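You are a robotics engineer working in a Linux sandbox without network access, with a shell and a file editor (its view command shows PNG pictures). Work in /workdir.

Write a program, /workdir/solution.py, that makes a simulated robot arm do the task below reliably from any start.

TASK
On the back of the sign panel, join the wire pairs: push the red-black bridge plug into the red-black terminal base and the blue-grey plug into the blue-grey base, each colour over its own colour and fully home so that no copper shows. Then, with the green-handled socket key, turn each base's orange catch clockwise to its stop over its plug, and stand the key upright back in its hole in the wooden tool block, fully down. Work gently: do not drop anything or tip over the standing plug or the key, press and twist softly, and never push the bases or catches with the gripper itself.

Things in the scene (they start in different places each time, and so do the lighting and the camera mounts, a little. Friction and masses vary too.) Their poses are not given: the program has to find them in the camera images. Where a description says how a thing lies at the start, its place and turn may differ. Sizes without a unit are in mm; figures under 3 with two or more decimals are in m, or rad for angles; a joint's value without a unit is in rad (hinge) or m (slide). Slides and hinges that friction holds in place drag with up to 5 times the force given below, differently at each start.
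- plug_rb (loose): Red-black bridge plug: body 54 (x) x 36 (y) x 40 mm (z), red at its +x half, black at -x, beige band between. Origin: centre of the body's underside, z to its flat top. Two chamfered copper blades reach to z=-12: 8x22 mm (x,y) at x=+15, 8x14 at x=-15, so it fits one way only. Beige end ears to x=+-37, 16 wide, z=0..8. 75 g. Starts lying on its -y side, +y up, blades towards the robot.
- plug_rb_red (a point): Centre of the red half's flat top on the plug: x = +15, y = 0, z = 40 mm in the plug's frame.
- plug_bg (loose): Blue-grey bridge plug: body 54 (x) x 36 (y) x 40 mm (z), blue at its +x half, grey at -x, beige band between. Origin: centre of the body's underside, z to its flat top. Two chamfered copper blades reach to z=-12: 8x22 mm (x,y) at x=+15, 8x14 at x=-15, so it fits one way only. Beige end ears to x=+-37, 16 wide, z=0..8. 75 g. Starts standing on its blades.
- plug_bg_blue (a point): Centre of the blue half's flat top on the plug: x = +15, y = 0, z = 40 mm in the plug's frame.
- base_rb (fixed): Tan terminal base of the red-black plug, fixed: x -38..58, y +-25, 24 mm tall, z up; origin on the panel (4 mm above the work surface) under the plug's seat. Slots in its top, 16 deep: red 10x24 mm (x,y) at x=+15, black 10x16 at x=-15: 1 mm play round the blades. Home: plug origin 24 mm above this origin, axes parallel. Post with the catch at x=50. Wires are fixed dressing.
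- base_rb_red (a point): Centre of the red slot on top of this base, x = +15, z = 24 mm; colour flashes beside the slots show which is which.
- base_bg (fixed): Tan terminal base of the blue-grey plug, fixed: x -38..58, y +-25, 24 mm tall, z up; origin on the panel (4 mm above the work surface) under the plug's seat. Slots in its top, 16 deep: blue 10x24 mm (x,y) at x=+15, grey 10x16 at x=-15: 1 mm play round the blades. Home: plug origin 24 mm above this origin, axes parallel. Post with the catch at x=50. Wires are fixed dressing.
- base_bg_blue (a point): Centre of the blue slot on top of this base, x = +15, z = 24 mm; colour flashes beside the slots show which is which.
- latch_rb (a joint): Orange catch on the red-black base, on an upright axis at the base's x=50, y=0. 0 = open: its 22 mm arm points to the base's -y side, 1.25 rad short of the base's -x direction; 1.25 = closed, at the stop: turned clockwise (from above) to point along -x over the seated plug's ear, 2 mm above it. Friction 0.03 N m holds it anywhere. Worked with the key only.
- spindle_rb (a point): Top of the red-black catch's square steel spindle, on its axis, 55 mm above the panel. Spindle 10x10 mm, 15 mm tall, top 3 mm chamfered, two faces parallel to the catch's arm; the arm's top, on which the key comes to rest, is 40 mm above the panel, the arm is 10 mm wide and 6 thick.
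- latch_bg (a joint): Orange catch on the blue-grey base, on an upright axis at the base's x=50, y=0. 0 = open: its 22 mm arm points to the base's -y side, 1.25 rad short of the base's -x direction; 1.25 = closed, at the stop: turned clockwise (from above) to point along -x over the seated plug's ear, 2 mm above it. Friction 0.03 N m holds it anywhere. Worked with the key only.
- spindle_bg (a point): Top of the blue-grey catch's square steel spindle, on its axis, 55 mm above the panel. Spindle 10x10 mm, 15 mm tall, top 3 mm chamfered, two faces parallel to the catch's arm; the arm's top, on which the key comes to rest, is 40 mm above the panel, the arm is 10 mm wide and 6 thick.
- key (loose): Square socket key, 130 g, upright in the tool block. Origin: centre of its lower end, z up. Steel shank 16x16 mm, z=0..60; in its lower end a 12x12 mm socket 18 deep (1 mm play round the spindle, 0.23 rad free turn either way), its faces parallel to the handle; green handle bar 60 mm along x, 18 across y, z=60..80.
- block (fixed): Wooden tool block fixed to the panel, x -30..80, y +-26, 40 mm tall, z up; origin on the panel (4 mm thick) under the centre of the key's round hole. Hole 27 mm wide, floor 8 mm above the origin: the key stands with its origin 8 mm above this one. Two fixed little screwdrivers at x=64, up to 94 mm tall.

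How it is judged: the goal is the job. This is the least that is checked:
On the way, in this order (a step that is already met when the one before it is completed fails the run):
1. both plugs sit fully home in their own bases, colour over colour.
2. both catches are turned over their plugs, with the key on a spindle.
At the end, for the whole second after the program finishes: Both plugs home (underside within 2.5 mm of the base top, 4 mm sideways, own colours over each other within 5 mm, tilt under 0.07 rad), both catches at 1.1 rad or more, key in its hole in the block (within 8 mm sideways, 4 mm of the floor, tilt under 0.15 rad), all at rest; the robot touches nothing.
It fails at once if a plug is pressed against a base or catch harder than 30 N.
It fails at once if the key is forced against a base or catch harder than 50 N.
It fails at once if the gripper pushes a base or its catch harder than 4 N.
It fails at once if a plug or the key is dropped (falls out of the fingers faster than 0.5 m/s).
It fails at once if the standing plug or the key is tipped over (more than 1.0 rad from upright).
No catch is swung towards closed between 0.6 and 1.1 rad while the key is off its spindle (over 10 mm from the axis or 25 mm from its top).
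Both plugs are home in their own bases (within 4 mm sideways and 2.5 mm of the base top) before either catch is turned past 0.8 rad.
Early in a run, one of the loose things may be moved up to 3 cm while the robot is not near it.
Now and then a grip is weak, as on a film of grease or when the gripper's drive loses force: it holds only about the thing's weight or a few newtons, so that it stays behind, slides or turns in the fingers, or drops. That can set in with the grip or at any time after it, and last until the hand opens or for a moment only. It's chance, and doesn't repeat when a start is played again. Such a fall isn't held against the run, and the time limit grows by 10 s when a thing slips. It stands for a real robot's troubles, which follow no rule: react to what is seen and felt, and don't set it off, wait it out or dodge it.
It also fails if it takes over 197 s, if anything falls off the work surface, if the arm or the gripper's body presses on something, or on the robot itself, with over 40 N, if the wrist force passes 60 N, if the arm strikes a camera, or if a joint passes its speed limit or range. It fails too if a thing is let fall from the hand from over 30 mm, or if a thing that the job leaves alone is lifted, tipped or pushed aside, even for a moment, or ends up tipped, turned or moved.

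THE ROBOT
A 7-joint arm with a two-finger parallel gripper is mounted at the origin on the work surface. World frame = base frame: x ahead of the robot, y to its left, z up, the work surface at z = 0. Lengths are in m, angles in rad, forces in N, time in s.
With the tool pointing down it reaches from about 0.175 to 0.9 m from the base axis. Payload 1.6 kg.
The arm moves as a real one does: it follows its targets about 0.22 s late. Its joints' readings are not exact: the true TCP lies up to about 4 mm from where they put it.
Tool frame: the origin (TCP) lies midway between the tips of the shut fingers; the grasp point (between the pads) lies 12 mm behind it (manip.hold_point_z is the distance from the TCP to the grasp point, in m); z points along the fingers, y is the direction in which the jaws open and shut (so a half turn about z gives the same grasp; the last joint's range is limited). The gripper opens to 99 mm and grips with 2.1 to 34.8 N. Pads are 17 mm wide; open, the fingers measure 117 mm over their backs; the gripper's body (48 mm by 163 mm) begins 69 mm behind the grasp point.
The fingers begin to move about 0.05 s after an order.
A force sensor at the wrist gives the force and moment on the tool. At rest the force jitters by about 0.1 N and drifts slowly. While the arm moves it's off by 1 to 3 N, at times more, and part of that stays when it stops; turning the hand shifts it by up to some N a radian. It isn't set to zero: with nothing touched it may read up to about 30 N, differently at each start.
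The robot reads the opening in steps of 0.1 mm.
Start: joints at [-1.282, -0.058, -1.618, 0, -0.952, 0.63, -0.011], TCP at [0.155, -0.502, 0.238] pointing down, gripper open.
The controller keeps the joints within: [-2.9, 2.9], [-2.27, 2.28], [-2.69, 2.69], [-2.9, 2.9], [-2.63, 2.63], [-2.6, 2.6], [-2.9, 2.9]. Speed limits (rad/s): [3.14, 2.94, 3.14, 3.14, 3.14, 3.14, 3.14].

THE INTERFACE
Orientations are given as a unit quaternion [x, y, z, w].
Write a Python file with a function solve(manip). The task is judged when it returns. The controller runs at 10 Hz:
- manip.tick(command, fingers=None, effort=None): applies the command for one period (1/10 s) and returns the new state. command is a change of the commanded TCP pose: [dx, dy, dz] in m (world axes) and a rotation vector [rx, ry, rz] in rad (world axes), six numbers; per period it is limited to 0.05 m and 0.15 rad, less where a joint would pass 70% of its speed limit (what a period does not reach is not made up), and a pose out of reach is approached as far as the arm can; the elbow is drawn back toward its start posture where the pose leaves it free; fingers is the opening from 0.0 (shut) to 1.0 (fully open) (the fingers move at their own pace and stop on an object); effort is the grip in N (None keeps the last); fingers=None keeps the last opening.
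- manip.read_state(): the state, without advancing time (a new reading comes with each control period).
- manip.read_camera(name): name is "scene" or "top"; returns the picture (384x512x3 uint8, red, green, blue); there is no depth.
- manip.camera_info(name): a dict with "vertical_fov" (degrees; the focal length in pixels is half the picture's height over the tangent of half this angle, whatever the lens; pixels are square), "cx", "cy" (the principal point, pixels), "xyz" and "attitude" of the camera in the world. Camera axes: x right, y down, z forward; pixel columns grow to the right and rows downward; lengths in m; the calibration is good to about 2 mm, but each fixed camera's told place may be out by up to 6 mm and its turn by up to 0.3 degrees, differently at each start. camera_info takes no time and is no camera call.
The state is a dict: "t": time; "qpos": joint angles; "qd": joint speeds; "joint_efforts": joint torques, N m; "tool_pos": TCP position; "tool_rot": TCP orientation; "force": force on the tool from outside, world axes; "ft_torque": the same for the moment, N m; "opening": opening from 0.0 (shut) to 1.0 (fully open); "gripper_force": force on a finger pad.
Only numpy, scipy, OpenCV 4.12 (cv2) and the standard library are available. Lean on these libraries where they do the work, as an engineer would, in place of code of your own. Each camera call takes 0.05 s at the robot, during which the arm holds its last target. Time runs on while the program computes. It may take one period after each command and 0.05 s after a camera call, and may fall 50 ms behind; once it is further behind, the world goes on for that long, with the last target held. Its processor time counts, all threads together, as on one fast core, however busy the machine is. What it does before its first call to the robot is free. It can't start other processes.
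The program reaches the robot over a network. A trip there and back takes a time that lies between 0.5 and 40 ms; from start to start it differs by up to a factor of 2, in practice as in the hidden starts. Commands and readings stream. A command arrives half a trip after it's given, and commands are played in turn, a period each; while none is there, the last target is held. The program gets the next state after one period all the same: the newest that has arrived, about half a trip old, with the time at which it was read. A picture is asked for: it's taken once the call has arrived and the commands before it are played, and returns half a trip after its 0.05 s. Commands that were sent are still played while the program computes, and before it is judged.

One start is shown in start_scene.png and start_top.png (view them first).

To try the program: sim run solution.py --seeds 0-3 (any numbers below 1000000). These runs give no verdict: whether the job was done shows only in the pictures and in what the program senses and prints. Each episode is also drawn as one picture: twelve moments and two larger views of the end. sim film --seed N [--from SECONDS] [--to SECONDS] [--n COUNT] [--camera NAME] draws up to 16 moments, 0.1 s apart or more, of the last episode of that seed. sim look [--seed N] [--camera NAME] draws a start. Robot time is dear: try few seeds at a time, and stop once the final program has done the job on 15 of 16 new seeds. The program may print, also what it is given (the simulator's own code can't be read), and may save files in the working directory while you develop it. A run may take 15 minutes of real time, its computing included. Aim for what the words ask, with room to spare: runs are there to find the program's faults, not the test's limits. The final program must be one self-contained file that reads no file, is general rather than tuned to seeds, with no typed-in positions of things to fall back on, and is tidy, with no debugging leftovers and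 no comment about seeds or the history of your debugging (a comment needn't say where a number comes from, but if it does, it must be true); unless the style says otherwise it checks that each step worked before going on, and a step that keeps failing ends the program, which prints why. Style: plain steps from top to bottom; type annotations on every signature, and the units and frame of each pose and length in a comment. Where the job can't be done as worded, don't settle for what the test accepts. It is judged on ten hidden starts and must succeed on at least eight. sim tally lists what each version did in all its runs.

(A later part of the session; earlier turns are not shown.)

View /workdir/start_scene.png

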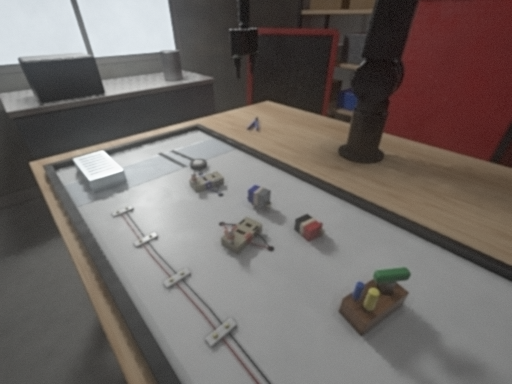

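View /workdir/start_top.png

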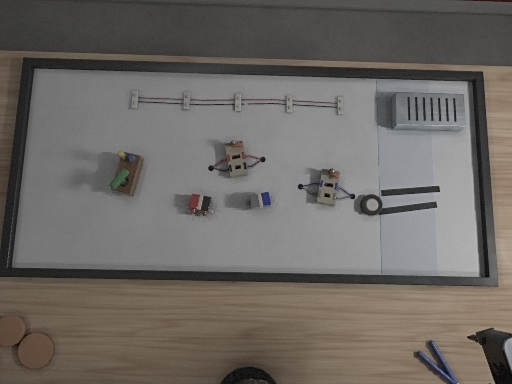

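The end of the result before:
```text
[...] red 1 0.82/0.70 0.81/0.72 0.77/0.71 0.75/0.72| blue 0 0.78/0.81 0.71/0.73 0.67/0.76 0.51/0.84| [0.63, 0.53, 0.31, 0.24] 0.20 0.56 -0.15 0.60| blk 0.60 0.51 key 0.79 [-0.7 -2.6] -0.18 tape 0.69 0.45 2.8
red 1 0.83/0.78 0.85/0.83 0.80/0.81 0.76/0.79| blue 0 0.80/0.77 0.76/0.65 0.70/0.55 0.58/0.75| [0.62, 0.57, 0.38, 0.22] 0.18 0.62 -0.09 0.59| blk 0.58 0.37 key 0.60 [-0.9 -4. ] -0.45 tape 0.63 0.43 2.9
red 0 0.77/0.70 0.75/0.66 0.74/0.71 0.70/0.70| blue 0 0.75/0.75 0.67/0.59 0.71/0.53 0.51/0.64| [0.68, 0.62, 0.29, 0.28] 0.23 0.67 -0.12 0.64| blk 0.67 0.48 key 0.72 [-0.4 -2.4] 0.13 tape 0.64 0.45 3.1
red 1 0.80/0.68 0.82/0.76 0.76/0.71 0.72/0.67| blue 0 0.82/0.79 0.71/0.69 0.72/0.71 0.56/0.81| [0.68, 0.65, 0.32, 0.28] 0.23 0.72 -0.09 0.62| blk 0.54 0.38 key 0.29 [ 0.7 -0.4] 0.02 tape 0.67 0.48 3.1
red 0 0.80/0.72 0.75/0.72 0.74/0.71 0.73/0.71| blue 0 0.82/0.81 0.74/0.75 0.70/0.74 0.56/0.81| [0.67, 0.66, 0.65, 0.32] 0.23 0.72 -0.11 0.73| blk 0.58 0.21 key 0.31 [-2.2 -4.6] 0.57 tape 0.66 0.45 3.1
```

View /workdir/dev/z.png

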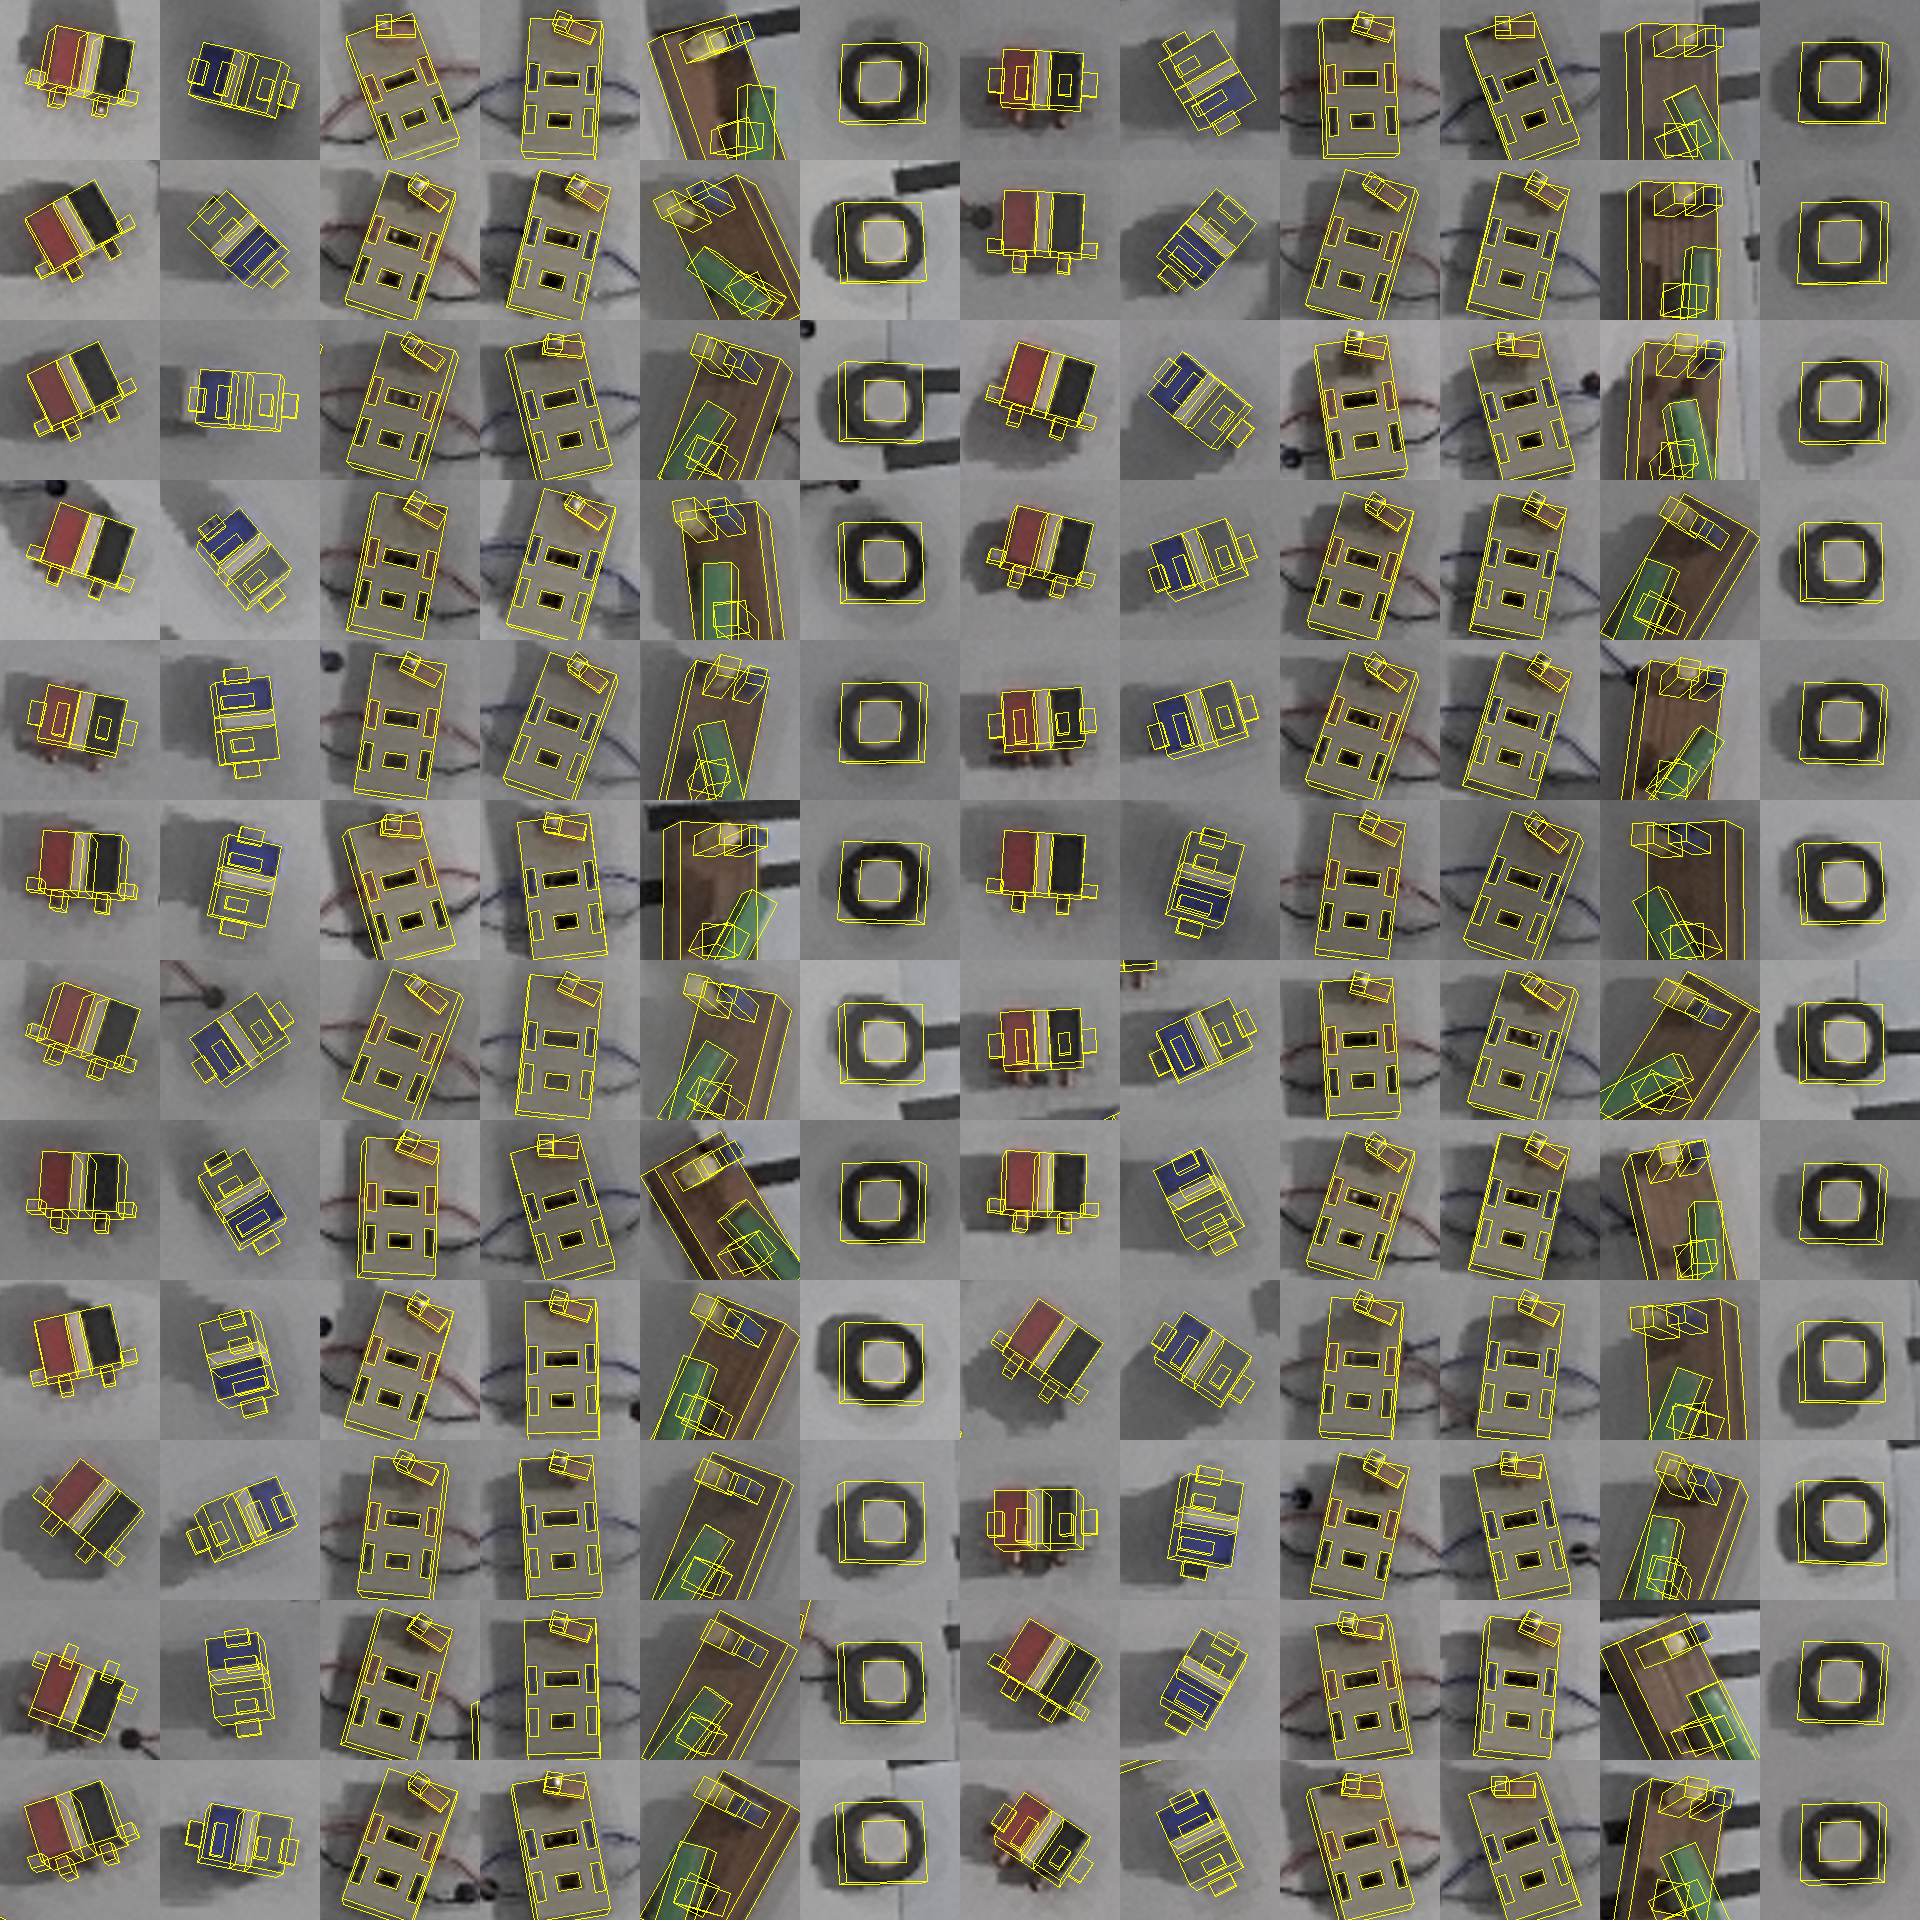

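```bash
cd /workdir; cat > dev/b.py <<'E'


def green_only(view: View) -> View:
    """A view in which green things are dark and grey or wooden ones vanish."""
    grey = 1 - 3 * view.image @ np.float32([-0.36, 1.0, -0.64])
    camera = Camera(view.camera.focal, view.camera.centre, view.camera.pos, view.camera.rot, 1.0)
    return View(camera, np.dstack([grey] * 3), view.hidden)


# ---------------------------------------------------------------- the robot

MAX_GAP = 0.099  # m
GRIP = 25.0  # N
CRUISE = 0.14  # m, world: a TCP height that clears everything on the panel


class Robot:
    """Moves the hand, watching the wrist force and the grip, and takes pictures."""

    def __init__(self, manip: Any) -> None:
        self.manip = manip
        self.state = manip.read_state()
        self.rest = np.array(self.state["qpos"])
        self.sent = self.tool()  # the pose that the controller has been sent to
        self.hand = hand_of(self.sent)
        self.home = self.hand.copy()
        self.gap, self.grip = MAX_GAP, GRIP
        self.held_width: float | None = None  # m
        self.cameras = {}
        for name, blur in (("top", 0.3), ("scene", 0.9)):
            info = manip.camera_info(name)
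            self.cameras[name] = Camera(192 / np.tan(np.radians(info["vertical_fov"]) / 2),
                                        np.array([info["cx"], info["cy"]]), np.array(info["xyz"]),
                                        Rotation.from_quat(info["attitude"]).as_matrix(), blur)

    def tool(self) -> Array:
        """The tool's pose as read."""
        m = pose(self.state["tool_pos"])
        m[:3, :3] = Rotation.from_quat(self.state["tool_rot"]).as_matrix()
        return m

    def opening(self) -> float:
        """The gap between the pads as read (m)."""
        return self.state["opening"] * MAX_GAP

    def wrench(self) -> Array:
        """Force (N) and moment (N m) on the tool, world axes, not zeroed."""
        return np.r_[self.state["force"], self.state["ft_torque"]]

    def step(self, hand: Array) -> None:
        """Command a hand for one period."""
        goal = tool_pose(hand)
        shift = goal[:3, 3] - self.sent[:3, 3]
        turn = Rotation.from_matrix(goal[:3, :3] @ self.sent[:3, :3].T).as_rotvec()
        shift *= 0.049 / max(0.049, np.linalg.norm(shift))
        turn *= 0.149 / max(0.149, np.linalg.norm(turn))
        self.state = self.manip.tick(np.r_[shift, turn], self.gap / MAX_GAP, self.grip)
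        self.sent[:3, 3] += shift
        self.sent[:3, :3] = Rotation.from_rotvec(turn).as_matrix() @ self.sent[:3, :3]
        self.hand = np.array(hand)
        if self.held_width is not None and self.opening() < self.held_width - 0.003:
            self.held_width = None
            raise Slipped("it slipped out of the fingers")

    def wait(self, periods: int) -> Array:
        """Hold still; return the mean wrench meanwhile."""
        readings = []
        for _ in range(periods):
            self.step(self.hand)
            readings.append(self.wrench())
        return np.mean(readings, 0)

    def settle(self) -> None:
        """Wait until the free hand has arrived, making up for commands that were cut short."""
        for period in range(40):
            self.step(self.hand)
            tool, goal = self.tool(), tool_pose(self.hand)
            off = np.linalg.norm(tool[:3, 3] - goal[:3, 3]) + 0.1 * np.abs(tool - goal)[:3, :3].max()
            if off < 0.0007:
                return
            if period % 10 == 9:
                self.sent = tool
        raise StepFailed("the arm does not reach its target")

    def move(self, hand: Vector, speed: float = 0.3, settle: bool = True) -> None:
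        """Move smoothly through free space at a mean speed (m/s); back off if something is hit."""
        start, way, zero = self.hand, hand - self.hand, self.wrench()
        joints = np.array([inverse(start + way * share, self.rest) for share in np.linspace(0, 1, 6)])
        swing = 5 * np.nan_to_num(np.abs(np.diff(joints, axis=0)), nan=0.6).max()
        seconds = max(np.linalg.norm(way[:3]) / speed, np.linalg.norm(way[3:]) / 0.9, swing / 1.1,
                      np.sqrt(np.linalg.norm(way[:3]) / 0.25))
        for share in (1 - np.cos(np.linspace(0, np.pi, int(10 * seconds) + 2)[1:])) / 2:
            self.step(start + way * share)
            if np.linalg.norm((self.wrench() - zero)[:3]) > 8:
                self.step(np.r_[self.state["tool_pos"] - way[:3] * 0.004 / max(np.linalg.norm(way[:3]), 0.004),
                                self.hand[3:]])
                self.wait(4)
                raise Bumped("the hand met something on its way")
        if settle:
            self.settle()

    def rise(self, z: float, settle: bool = False) -> None:
        """Go straight up to at least height z (m, world)."""
        if z > self.hand[2] + 0.001:
            self.move(np.r_[self.hand[:2], z, self.hand[3:]], 0.15, settle)

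    def travel(self, hand: Array, z: float = CRUISE, settle: bool = True) -> None:
        """Rise to height z (m, world) and cross over to above a hand."""
        self.rise(z)
        self.move(np.r_[hand[:2], max(z, hand[2]), hand[3:]], settle=settle)

    def close(self, width: float) -> None:
        """Grip a thing of the given width (m), softly first so that it lines up with the pads."""
        self.gap, self.grip = max(0.0, width - 0.008), 5.0
        for _ in range(15):
            before = self.opening()
            self.wait(1)
            if abs(self.opening() - before) < 0.0002 and self.opening() < width + 0.005:
                break
        self.grip = GRIP
        self.wait(3)
        if abs(self.opening() - width) > 0.0025:
            raise Slipped(f"the fingers closed to {self.opening() * 1000:.1f} mm, not {width * 1000:.0f}")
        self.held_width = self.opening()

    def open(self, gap: float) -> None:
        """Open the fingers to a gap (m)."""
        self.held_width, self.gap = None, gap
        for _ in range(15):
            self.wait(1)
            if abs(self.opening() - gap) < 0.002:
                break

    def shadow(self, name: str, hand: Array, q: Array) -> Array:
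        """Mask of the pixels that the arm covers in a camera, at a hand with joint angles q."""
        camera, mask = self.cameras[name], np.zeros((384, 512), np.uint8)
        ball = np.array(list(product((-0.8, 0.8), repeat=3)))
        ball = np.vstack([ball / 1.3, np.eye(3), -np.eye(3)])
        balls = [point + radius * ball for point, radius in zip(forward(q)[0], LINK_RADII)]
        for near, far in zip(balls, balls[1:]):
            mask |= camera.outline(np.vstack([near, far]))
        for _, corners in hand_shape(self.opening()):
            mask |= camera.outline(apply(tool_pose(hand), corners))
        return mask

    def view(self, name: str) -> View:
        """A picture with the lighting divided out and the arm masked."""
        return View(self.cameras[name], level(self.manip.read_camera(name)),
                    self.shadow(name, self.hand, self.state["qpos"]))


class Slipped(StepFailed):
    """The grip is not what it should be."""


class Bumped(StepFailed):
    """A free move met something."""


def hand_of(tool: Array) -> Array:
    """The hand for a tool pose whose jaw axis is level."""
    yaw = np.arctan2(-tool[0, 1], tool[1, 1])
    return np.r_[tool[:3, 3], yaw, np.arctan2(tool[:2, 2] @ (np.cos(yaw), np.sin(yaw)), -tool[2, 2])]


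def raised(hand: Array, dz: float) -> Array:
    """The hand dz (m) higher."""
    return hand + (0, 0, dz, 0, 0)


def nearest_turn(yaw: float, wanted: float, period: float) -> float:
    """The angle yaw + n * period closest to wanted (rad)."""
    return yaw + period * round((wanted - yaw) / period)


# ---------------------------------------------------------------- what is where


@dataclass
class Pair:
    """A plug and its base."""
    name: str
    colours: tuple[str, str]  # of the +x half and the -x half
    rest: int  # index into PLUG_RESTS of how the plug is expected to lie
    base: Array = field(default_factory=pose)
    plug: Array = field(default_factory=pose)  # where it was last seen or left

    def seat(self) -> Array:
        """The plug's pose when it is home."""
        return self.base @ pose((0, 0, 0.024))


@dataclass
class World:
    pairs: list[Pair]
    panel: float = 0.004  # m, world: height of the panel's face
    block: Array = field(default_factory=pose)
    key: Array = field(default_factory=pose)
    tape: Array | None = None

    def resting(self, rest: tuple[float, float]) -> Array:
        """Pose over the world's origin of a thing that rests on the panel in the given way."""
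        return pose((0, 0, self.panel + rest[0]), roll=rest[1])

    def obstacles(self, without: Array | None = None) -> Array:
        """Points (m, world) all over the things on the panel, but for the one at pose without."""
        wires = [box("", (-20, 20), (-75, 75), (0, 10))]
        bodies = [(BLOCK, self.block), (KEY, self.key), (TAPE, self.tape)]
        for pair in self.pairs:
            bodies += [(base_shape(*pair.colours) + wires, pair.base), (plug_shape(*pair.colours), pair.plug)]
        points = []
        for shape, at in bodies:
            if at is not None and at is not without:
                for _, c in shape:
                    sides = c[[4, 2, 1]] - c[0]
                    shares = [np.linspace(0, 1, 2 + int(length / 0.012)) for length in np.linalg.norm(sides, axis=1)]
                    points.append(apply(at, c[0] + np.stack(np.meshgrid(*shares), -1).reshape(-1, 3) @ sides))
        return np.vstack(points)


def clearance(shape: Shape, at: Array, points: Array) -> float:
    """Least distance (m) from the upright boxes of a shape at a pose to points (m, world)."""
    local = apply(np.linalg.inv(at), points[np.linalg.norm(points - at[:3, 3], axis=1) < 0.2])
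    gaps = [np.maximum(c.min(0) - local, local - c.max(0)).max(1).min(initial=1.0) for _, c in shape]
    return float(min(gaps))


def crossing_height(world: World, start: Array, goal: Array, hang: float, without: Array) -> float:
    """TCP height (m, world) at which a load hanging hang (m) below it clears the way between hands."""
    points, way = world.obstacles(without), goal[:2] - start[:2]
    along = np.clip((points[:, :2] - start[:2]) @ way / max(way @ way, 1e-6), 0, 1)
    aside = np.linalg.norm(points[:, :2] - start[:2] - along[:, None] * way, axis=1)
    return max(points[aside < 0.06, 2].max(initial=world.panel) + hang + 0.025,
               points[aside < 0.11, 2].max(initial=world.panel) - 0.04)


def reachable(robot: Robot, hand: Array) -> bool:
    """Whether a hand leaves the joints some room and keeps the arm off the scene camera."""
    q = inverse(hand, robot.rest)
    if not (np.abs(q) < JOINT_LIMITS - 0.15).all():
        return False
    return np.linalg.norm(forward(q)[0] - robot.cameras["scene"].pos, axis=1).min() > 0.17


def find_fixtures(view: View, world: World) -> None:
    """Find the bases, the block with its key and the roll of tape in a top view of the whole panel."""
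    flat = [world.resting((0.0, 0.0))]
    found = find(view, base_shape("grey", "grey"), "tan", flat, 14, 4, 32)
    found = found[:1] + [f for f in found if np.linalg.norm((f[1] - found[0][1])[:2, 3]) > 0.06]
    if len(found) < 2 or found[1][0] < 0.4:
        raise StepFailed("the two bases are not both in the picture")
    bases = sorted((at for _, at in found[:2]), key=lambda at: flash_redness(view, at))
    for pair, at in zip(sorted(world.pairs, key=lambda p: p.colours[0] == "red"), bases):
        pair.base, _ = fit_level(view, (base_shape(*pair.colours), at))
    with_handle = BLOCK + [box("green", (-20, 20), (-9, 9), (68, 88))]
    score, at = find(view, with_handle, "green", flat, 5, 1)[0]
    if score < 0.35:
        raise StepFailed("the tool block is not in the picture")
    world.block, _ = fit_level(view, (with_handle, at))
    world.key = shifted(world.block, (0, 0, 0.008))
    score, at = find(view, TAPE, "black", flat, 20, 8, 1)[0]
    world.tape = at if score > 0.52 else None


def sight_fingers(robot: Robot, name: str, empty: Array) -> tuple[str, Array, Array] | None:
    """(camera, TCP in m in the world, its pixel), if the fingers stand out from the empty picture."""
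    camera, tool, shape = robot.cameras[name], robot.tool(), finger_shape(robot.opening())
    image = (np.float32(robot.manip.read_camera(name)).mean(2) + 10) / (np.float32(empty).mean(2) + 10)
    view = View(camera, np.dstack([image] * 3), np.zeros(image.shape, np.uint8))
    across = camera.rot[:, :2] * ((tool[:3, 3] - camera.pos) @ camera.rot[:, 2]) / camera.focal  # m a px
    rough = shifted(tool, across @ match(view, (shape, tool), 8)[1])
    for _, corners in (hand_shape(0)[0], box("", (-9, 9), (-40, 40), (-80, -36))):
        view.hidden |= camera.outline(apply(rough, corners))
    x, quality = fit(view, shape, lambda x: shifted(rough, across @ x), (0.4, 0.4))
    print('finger', name, round(quality, 2), (rough[:3, 3] + across @ x - tool[:3, 3]).round(4))  #DBG
    return (name, tool[:3, 3], camera.project(rough[:3, 3] + across @ x)) if quality > 0.7 else None


def feel_panel(robot: Robot, world: World) -> None:
    """Measure the panel's height with the fingertips, at a free spot near the first plug."""
    points, shape = world.obstacles(), hand_shape(robot.gap)
    hands = [np.array([x, y, world.panel, 0, 0]) for x in np.arange(0.42, 0.76, 0.04) for y in np.arange(-0.28, 0.3, 0.04)]
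    hand = max(hands, key=lambda h: min(clearance(shape, tool_pose(h), points), 0.045)
               - 0.02 * np.linalg.norm(h[:2] - world.pairs[0].plug[:2, 3]))
    robot.travel(hand, settle=False)
    robot.move(raised(hand, 0.008), 0.15)
    world.panel = touch_down(robot, hand[2] - 0.007)


def touch_down(robot: Robot, lowest: float) -> float:
    """Creep down to the first touch, no lower than lowest; return the TCP's height there (m, world)."""
    zero = robot.wait(2)
    while robot.hand[2] > lowest:
        robot.step(raised(robot.hand, -0.0005))
        if (robot.wrench() - zero)[2] > 1.5:
            z = robot.state["tool_pos"][2]
            robot.step(np.r_[robot.hand[:2], z, robot.hand[3:]])
            return z
    raise Slipped("nothing was felt where it should touch down")


def survey(robot: Robot, world: World) -> None:
    """Find everything, and correct the cameras so that they agree with the arm and with each other."""
    empty = {name: robot.manip.read_camera(name) for name in robot.cameras}
    views = {name: View(robot.cameras[name], level(empty[name]), np.zeros((384, 512), np.uint8)) for name in empty}
    find_fixtures(views["top"], world)
    for pair in world.pairs:
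        rest = world.resting(PLUG_RESTS[pair.rest])
        pair.plug = find(views["top"], plug_shape(*pair.colours), pair.colours[0], [rest], 6, 2)[0][1]

    # Both cameras see the fingers when the hand leans forward over the far side of the panel.
    sightings = []
    robot.gap = 0.04
    for y in (-0.28, 0.0, 0.26):
        robot.move(np.array([0.70, y, CRUISE, np.arctan2(y, 0.70), 0.9]))
        sightings += [sight_fingers(robot, name, empty[name]) for name in empty]
    assumed = world.panel
    feel_panel(robot, world)
    sightings = [s for s in sightings + [sight_fingers(robot, "scene", empty["scene"])] if s is not None]
    robot.rise(CRUISE)
    if sum(name == "top" for name, _, _ in sightings) < 2:
        raise StepFailed("the top camera does not show the fingers")

    # The bases' tops tie the scene camera to the top camera.
    top, scene, ties = robot.cameras["top"], robot.cameras["scene"], []
    for pair in world.pairs:
        shape, centre = base_shape(*pair.colours), pair.seat()[:3, 3]
        shift = match(views["scene"], (shape, pair.base), 8)[1]
        rough = shifted(pair.base, scene.on_plane(scene.project(centre) + shift, centre[2]) - centre)
        at, quality = fit_level(views["scene"], (shape, rough))
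        print('tie', quality, (at - pair.base)[:2, 3], yaw_of(at) - yaw_of(pair.base))  #DBG
        if quality > 0.4:
            ties.append((top.project(centre), scene.project(apply(at, (0, 0, 0.024)))))

    def cameras(x: Array) -> dict[str, Camera]:
        """x counts in units of 3 mm and 3 mrad, the size of the errors to expect."""
        return {"top": top.corrected(0.003 * x[:6]), "scene": scene.corrected(0.003 * x[6:])}

    def errors(x: Array) -> Array:
        new = cameras(x)
        pixels = [new[name].project(point) - pixel for name, point, pixel in sightings]
        pixels += [new["scene"].project(new["top"].on_plane(a, world.panel + 0.024)) - b for a, b in ties]
        return np.r_[np.ravel(pixels) / 0.2, x]

    result = least_squares(errors, np.zeros(12), loss="soft_l1")
    print('calib', world.panel, result.fun.round(1))  #DBG
    robot.cameras = cameras(result.x)

    def carry_over(at: Array) -> Array:
        """A pose from the uncorrected top camera, as the corrected one places it."""
        pixels = top.project(apply(at, [(0, 0, 0.02), (0.02, 0, 0.02)]))
        z = apply(at, (0, 0, 0.02))[2] + world.panel - assumed
        origin, ahead = (robot.cameras["top"].on_plane(pixel, z) for pixel in pixels)
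        turn = np.arctan2(*(ahead - origin)[1::-1]) - yaw_of(at)
        return shifted(at, origin - apply(at, (0, 0, 0.02)), turn)

    world.block, world.key = carry_over(world.block), carry_over(world.key)
    world.tape = None if world.tape is None else carry_over(world.tape)
    for pair in world.pairs:
        pair.base, pair.plug = carry_over(pair.base), carry_over(pair.plug)


def look(robot: Robot, centre: Array | None) -> tuple[View, View]:
    """Top and scene views of the things around centre (m, world), or of the whole panel for None.

    The arm first steps out of the top camera's way, as little as it can.
    """
    robot.rise(CRUISE)
    hand = robot.home
    if centre is not None:
        wanted = robot.cameras["top"].outline(centre + np.array(list(product((-0.06, 0.06), (-0.06, 0.06), (0, 0.04)))))
        hands = [np.array([x, y, CRUISE, np.clip(robot.hand[3], -1.5, 1.5), 0])
                 for x in np.arange(0.3, 0.62, 0.06) for y in np.arange(-0.45, 0.46, 0.05)]
        hands.sort(key=lambda h: np.linalg.norm(h[:2] - robot.hand[:2]) + np.linalg.norm(h[:2] - centre[:2]))
        hand = next((h for h in hands if np.linalg.norm(h[:2] - centre[:2]) > 0.12 and reachable(robot, h)
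                     and not (robot.shadow("top", h, inverse(h, robot.rest)) & wanted).any()), hand)
    robot.move(hand, settle=False)
    robot.wait(3)
    return robot.view("top"), robot.view("scene")


def locate_plug(robot: Robot, world: World, pair: Pair, lost: bool) -> None:
    """Look for a plug that is on the panel, and update its pose and the way it rests."""
    top, scene = look(robot, None if lost else pair.plug[:3, 3])
    shape, tries = plug_shape(*pair.colours), []
    if not lost:
        near = top.camera.outline(pair.plug[:3, 3] + np.array(list(product((-0.07, 0.07), repeat=3))))
        search = View(top.camera, top.image, top.hidden | (1 - near))
    else:
        search = top
    for index, rest in enumerate(PLUG_RESTS):
        score, at = find(search, shape, pair.colours[0], [world.resting(rest)], 6, 2)[0]
        at, quality = fit_level(top, (shape, at))
        side = match(scene, (shape, at), 1)[0]
        print('rest', index, round(score, 2), round(quality, 2), round(side, 2), at[:3, 3].round(4), round(yaw_of(at), 3))  #DBG
        tries.append((score + quality + side + 0.15 * (index == pair.rest and not lost), score, index, at))
    _, score, pair.rest, at = max(tries, key=lambda entry: entry[0])
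    if score < 0.55:
        raise StepFailed("it is not to be seen")
    pair.plug = at


def locate_key(robot: Robot, world: World) -> None:
    """Refine the pose of the key, which stands about where it was left."""
    top, _ = look(robot, world.key[:3, 3] + (0, 0, 0.04))
    view, shape = green_only(top), [("black", KEY[1][1])]
    pixel = top.camera.project(apply(world.key, (0, 0, 0.07)))
    score, at = scan(view, shape, "black", pixel, pose((0, 0, world.key[2, 3])), 8, 36)
    at, quality = fit_level(view, (shape, at))
    print('key', round(score, 2), round(quality, 2), (at - world.block)[:3, 3].round(4), round(yaw_of(at), 3))  #DBG
    if score < 0.6:
        raise StepFailed("the key is not where it was left")
    world.key = at


# ---------------------------------------------------------------- handling


def grasp(robot: Robot, hand: Array, width: float) -> None:
    """Come down over a thing and grip it; width (m) is its size between the pads."""
    robot.gap = width + 0.016
    robot.travel(hand, settle=False)
    robot.move(raised(hand, 0.04), 0.2, settle=False)
    robot.move(hand, 0.05)
    robot.close(width)


def let_go(robot: Robot) -> None:
    """Open the fingers a little and lift them straight off."""
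    robot.open(robot.opening() + 0.014)
    robot.move(raised(robot.hand, 0.04), 0.08, settle=False)


def comply(force: Array, press: float) -> Array:
    """Change of the hand for one period that yields to a force (N, world) and presses down with press (N)."""
    aside = force[:2] * max(0.0, 1 - 0.4 / max(np.linalg.norm(force[:2]), 1e-6))
    return np.r_[np.clip(aside * 0.00008, -0.0004, 0.0004), np.clip((force[2] - press) * 0.00002, -0.0005, 0.0005)
                 if force[2] > 1.0 else -0.0005, 0, 0]


def press_down(robot: Robot, zero: Array, lowest: float, press: float = 5.0) -> float:
    """Lower the load, following any chamfer, until it stops; return the TCP's height (m, world)."""
    heights = []
    while robot.hand[2] > lowest:
        force = (robot.wrench() - zero)[:3]
        robot.step(robot.hand + comply(force, press))
        heights = heights + [robot.state["tool_pos"][2]] if force[2] > 0.6 * press else []
        if len(heights) > 5 and heights[-6] - heights[-1] < 0.00015:
            return heights[-1]
    raise Slipped("it went down further than it can")


def insert(robot: Robot, goal: Array, depth: float) -> Array:
    """Bring the load down into a fit depth (m) deep, to the hand goal; return the force sensor's zero."""
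    robot.move(raised(goal, depth + 0.004), 0.08)
    zero = robot.wait(2)
    ring = [(np.cos(a), np.sin(a)) for a in goal[3] + np.arange(6) * np.pi / 3]
    for offset in [(0, 0), *(0.003 * np.array(ring))]:
        if np.any(offset):
            robot.move(np.r_[goal[:2] + offset, robot.hand[2:]], 0.02)
        z = press_down(robot, zero, goal[2] - 0.004)
        print('insert', np.round(offset, 4), ((robot.state['tool_pos'] - goal[:3]) * 1000).round(2), (robot.wrench() - zero).round(2), robot.state['t'])  #DBG
        if z < goal[2] + 0.002:
            return zero
        robot.move(raised(robot.hand, max(z, goal[2] + depth) + 0.002 - robot.hand[2]), 0.03, settle=False)
    raise StepFailed("it does not go in")


def relax(robot: Robot, zero: Array) -> None:
    """Take the load off the wrist, so that nothing jumps when the fingers open."""
    for _ in range(4):
        force = (robot.wrench() - zero)[:3]
        robot.step(robot.hand + np.r_[np.clip(force * (0.00008, 0.00008, 0.00002), -0.0004, 0.0004), 0, 0])


def roll_up(robot: Robot, world: World, pair: Pair) -> None:
    """Give a lying plug a quarter turn towards upright: pick it with a leaning hand and set it down."""
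    at, points, gap = pair.plug, world.obstacles(pair.plug), 0.070
    new_rest = 1 if pair.rest == 3 else 0
    up, new_up = np.array([0, 0, 1.0]), at[:3, 1] if pair.rest == 3 else at[:3, 2]
    centre = apply(at, (0, 0, 0.02))
    plans = []
    for lean, side in product(np.radians((45, 35, 55, 27, 63)), (1, -1)):
        pick = pose(centre - 0.002 * new_up - 0.003 * up)
        pick[:3, 2] = -np.cos(lean) * up - np.sin(lean) * new_up
        pick[:3, 1] = side * at[:3, 0]
        pick[:3, 0] = np.cross(pick[:3, 1], pick[:3, 2])
        first = hand_of(pick)
        if not (reachable(robot, first) and reachable(robot, raised(first, CRUISE - first[2]))):
            continue
        room = clearance(hand_shape(gap), pick, points)
        for turn, dx, dy in product(np.arange(-4, 5) * np.pi / 6, (0, 0.05, -0.04), (0, 0.05, -0.05)):
            placed = shifted(world.resting(PLUG_RESTS[new_rest]), (0, 0, 0), yaw_of(at) + turn)
            placed[:2, 3] = centre[:2] + (dx, dy) - apply(placed, (0, 0, 0.02))[:2]
            second = hand_of(placed @ np.linalg.inv(at) @ pick)
            second[3] = first[3] + turn
            effort = 0.003 * abs(turn) + 0.02 * abs(lean - np.pi / 4) + 0.04 * np.hypot(dx, dy) + 0.002 * abs(first[3])
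            if placed[0, 3] > 0.39:
                plans.append((min(room, 0.015) - effort, first, second, placed))
    best = None
    for bound, first, second, placed in sorted(plans, key=lambda plan: -plan[0]):
        if best is not None and bound < best[0]:
            break
        if reachable(robot, second) and reachable(robot, (first + second) / 2):
            regrip = placed @ pose((0, 0, 0.018), pitch=np.pi)
            room = min(clearance(hand_shape(gap), tool_pose(second), points), clearance(hand_shape(0.052), regrip, points),
                       clearance(plug_shape(*pair.colours), placed, points))
            score = bound + min(room, 0.015) - 0.015
            if best is None or score > best[0]:
                best = (score, first, second, placed)
    if best is None:
        raise StepFailed("the arm cannot reach it with a leaning hand")
    _, first, second, placed = best
    print('roll', round(best[0], 4), first.round(3), second.round(3), robot.state['t'])  #DBG
    grasp(robot, first, 0.054)
    z = crossing_height(world, first, second, 0.045, at)
    robot.travel(second, z, settle=False)
    robot.move(raised(second, 0.006), 0.08)
    z = touch_down(robot, second[2] - 0.006)
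    print('set down', z - second[2])  #DBG
    robot.wait(2)
    let_go(robot)
    pair.plug, pair.rest = placed, new_rest


def plug_in(robot: Robot, world: World, pair: Pair) -> None:
    """Carry a standing plug to its base and push it home."""
    plans = []
    for half, lap in product((0, np.pi), (0, 1, -1)):
        first = np.r_[apply(pair.plug, (0, 0, 0.018)), nearest_turn(yaw_of(pair.plug) + half, 0, 2 * np.pi), 0]
        second = np.r_[apply(pair.seat(), (0, 0, 0.018)), nearest_turn(yaw_of(pair.base) + half, 0, 2 * np.pi) + 2 * np.pi * lap, 0]
        if reachable(robot, first) and reachable(robot, second):
            plans.append((abs(first[3] - robot.hand[3]) + abs(second[3] - first[3]), first, second))
    print('plans', [(p[1][3], p[2][3]) for p in plans])  #DBG
    _, first, second = min(plans, key=lambda plan: plan[0])
    grasp(robot, first, 0.036)
    robot.travel(second, crossing_height(world, first, second, 0.030, pair.plug))
    zero = insert(robot, second, 0.012)
    relax(robot, zero)
    let_go(robot)
    pair.plug = pair.seat()


def turn_catch(robot: Robot, zero: Array) -> None:
    """Turn the seated key clockwise until the catch meets its stop, then back into the socket's play."""
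    start, drag = robot.hand[3], []
    while True:
        turned = start - nearest_turn(hand_of(robot.tool())[3], start, 2 * np.pi)
        wrench = robot.wrench() - zero
        print('turn', round(start - robot.hand[3], 3), round(turned, 3), wrench.round(3), round(robot.opening() * 1000, 1))  #DBG
        if 0.5 < turned < 1.2:
            drag.append(wrench[5])
        if wrench[5] > (np.median(drag) + 0.06 if turned > 1.2 else 0.28) or start - robot.hand[3] > 1.7:
            break
        yielding = np.clip(wrench[:3] * (0.00005, 0.00005, 0.00002), -0.0003, 0.0003)
        robot.step(robot.hand + np.r_[yielding, -0.05 if start - robot.hand[3] < 1.3 else -0.012, 0])
    robot.step(np.r_[robot.hand[:3], start - turned + 0.1, 0])
    robot.step(np.r_[robot.hand[:3], start - turned + 0.2, 0])
    robot.wait(3)
    if not 1.33 < turned < 1.65:
        raise StepFailed(f"the key stopped after {turned:.2f} rad")


def solve(manip: Any) -> None:
    cv2.setNumThreads(1)
    robot = Robot(manip)
    world = World([Pair("blue-grey", ("blue", "grey"), 0), Pair("red-black", ("red", "black"), 1)])
    survey(robot, world)
    print('surveyed', robot.state['t'])  #DBG
    for pair in world.pairs:
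        locate_plug(robot, world, pair, False)
        while pair.rest:
            roll_up(robot, world, pair)
            locate_plug(robot, world, pair, False)
        plug_in(robot, world, pair)
    locate_key(robot, world)
    first = np.r_[apply(world.key, (0, 0, 0.056)), nearest_turn(yaw_of(world.key), 0, np.pi), 0]
    grasp(robot, first, 0.018)
    for pair in sorted(world.pairs, key=lambda p: -np.linalg.norm((p.base - world.key)[:2, 3])):
        goal = np.r_[apply(pair.base, SPINDLE) + (0, 0, 0.096), nearest_turn(yaw_of(pair.base) + CATCH_STOP, 0.7, np.pi / 2), 0]
        robot.travel(goal, crossing_height(world, robot.hand, goal, 0.056, world.key))
        zero = insert(robot, goal, 0.015)
        relax(robot, zero)
        turn_catch(robot, zero)
        robot.move(raised(robot.hand, 0.02), 0.04, settle=False)
    robot.travel(first, crossing_height(world, robot.hand, first, 0.056, world.key))
    zero = insert(robot, first, 0.032)
    relax(robot, zero)
    let_go(robot)
    look(robot, None)
E
cat > dev/wrap.py <<'E'


_solve = solve
def solve(manip):
    import pickle, traceback, time
    class M:
        def __init__(s): s.log=[]; s.pics=[]; s.st=None
        def tick(s,c,f=None,e=None):
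            s.st=manip.tick(c,f,e); s.log.append(dict(s.st,cmd=np.array(c),f=f,e=e)); return s.st
        def read_state(s): s.st=manip.read_state(); return s.st
        def camera_info(s,n): return manip.camera_info(n)
        def read_camera(s,n):
            im=manip.read_camera(n); s.pics.append((n,s.st,im)); return im
    m=M(); keep={}
    sv=survey
    def survey2(r,w):
        sv(r,w); keep['cams']={k:dict(vars(c)) for k,c in r.cameras.items()}; keep['panel']=w.panel; keep['bases']=[p.base for p in w.pairs]; keep['plugs']=[p.plug for p in w.pairs];keep['block']=w.block
    globals()['survey']=survey2
    tag=int(manip.camera_info("top")["xyz"][2]*1e5); print('TAG',tag)
    try: _solve(m)
    except Exception: print(traceback.format_exc()[-700:], m.st['t'])
    finally: pickle.dump((m.log,m.pics,keep,{c:manip.camera_info(c) for c in('top','scene')}),open(f'data/run_{tag}.pkl','wb'))
E
cat > dev/mk.sh <<'E'
cd /workdir; cat dev/a.py dev/b.py > dev/full.py; cat dev/full.py dev/wrap.py > dev/dbg.py; grep -v '#DBG' dev/full.py > solution.py
E
sh dev/mk.sh; time sim run dev/dbg.py --seeds 0
```

```text
seed 0: ran (14.33 s, 0.94 s of it while the program computed)
  peaks (forces smoothed over 0.04 s; joint_speed as a share of its limit): {'wrist_N': 34.37, 'joint_speed': 0.26}
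  printed:
    TAG 122085
    finger top 0.96 [0.0002 0.0004 0.    ]
    finger scene 0.46 [-0.006   0.0031  0.0024]
    finger top 0.97 [ 0.0013 -0.0008  0.0002]
    finger scene 0.79 [-0.0041  0.0005  0.0033]
    finger top 0.96 [ 0.003  -0.0017  0.0006]
    finger scene 0.55 [-0.002  -0.0031  0.0051]
    finger scene 0.76 [-0.004  -0.0003  0.004 ]
    ^^^^
      File "/workdir/dev/dbg.py", line 986, in survey2
        sv(r,w); keep['cams']={k:dict(vars(c)) for k,c in r.cameras.items()}; keep['panel']=w.panel; keep['bases']=[p.base for p in w.pairs]; keep['plugs']=[p.plug for p in w.pairs];keep['block']=w.block
        ~~^^^^^
      File "/workdir/dev/dbg.py", line 699, in survey
        robot.rise(CRUISE)
        ~~~~~~~~~~^^^^^^^^
      File "/workdir/dev/dbg.py", line 484, in rise
        self.move(np.r_[self.hand[:2], z, self.hand[3:]], 0.15, settle)
        ~~~~~~~~~^^^^^^^^^^^^^^^^^^^^^^^^^^^^^^^^^^^^^^^^^^^^^^^^^^^^^^
      File "/workdir/dev/dbg.py", line 477, in move
        raise Bumped("the hand met something on its way")
    program.Bumped: the hand met something on its way
     13.0083
seed 0 drawn, picture: /workdir/pics/film_30_0.png
1 run

real	0m10.920s
user	0m0.032s
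sys	0m0.004s
```

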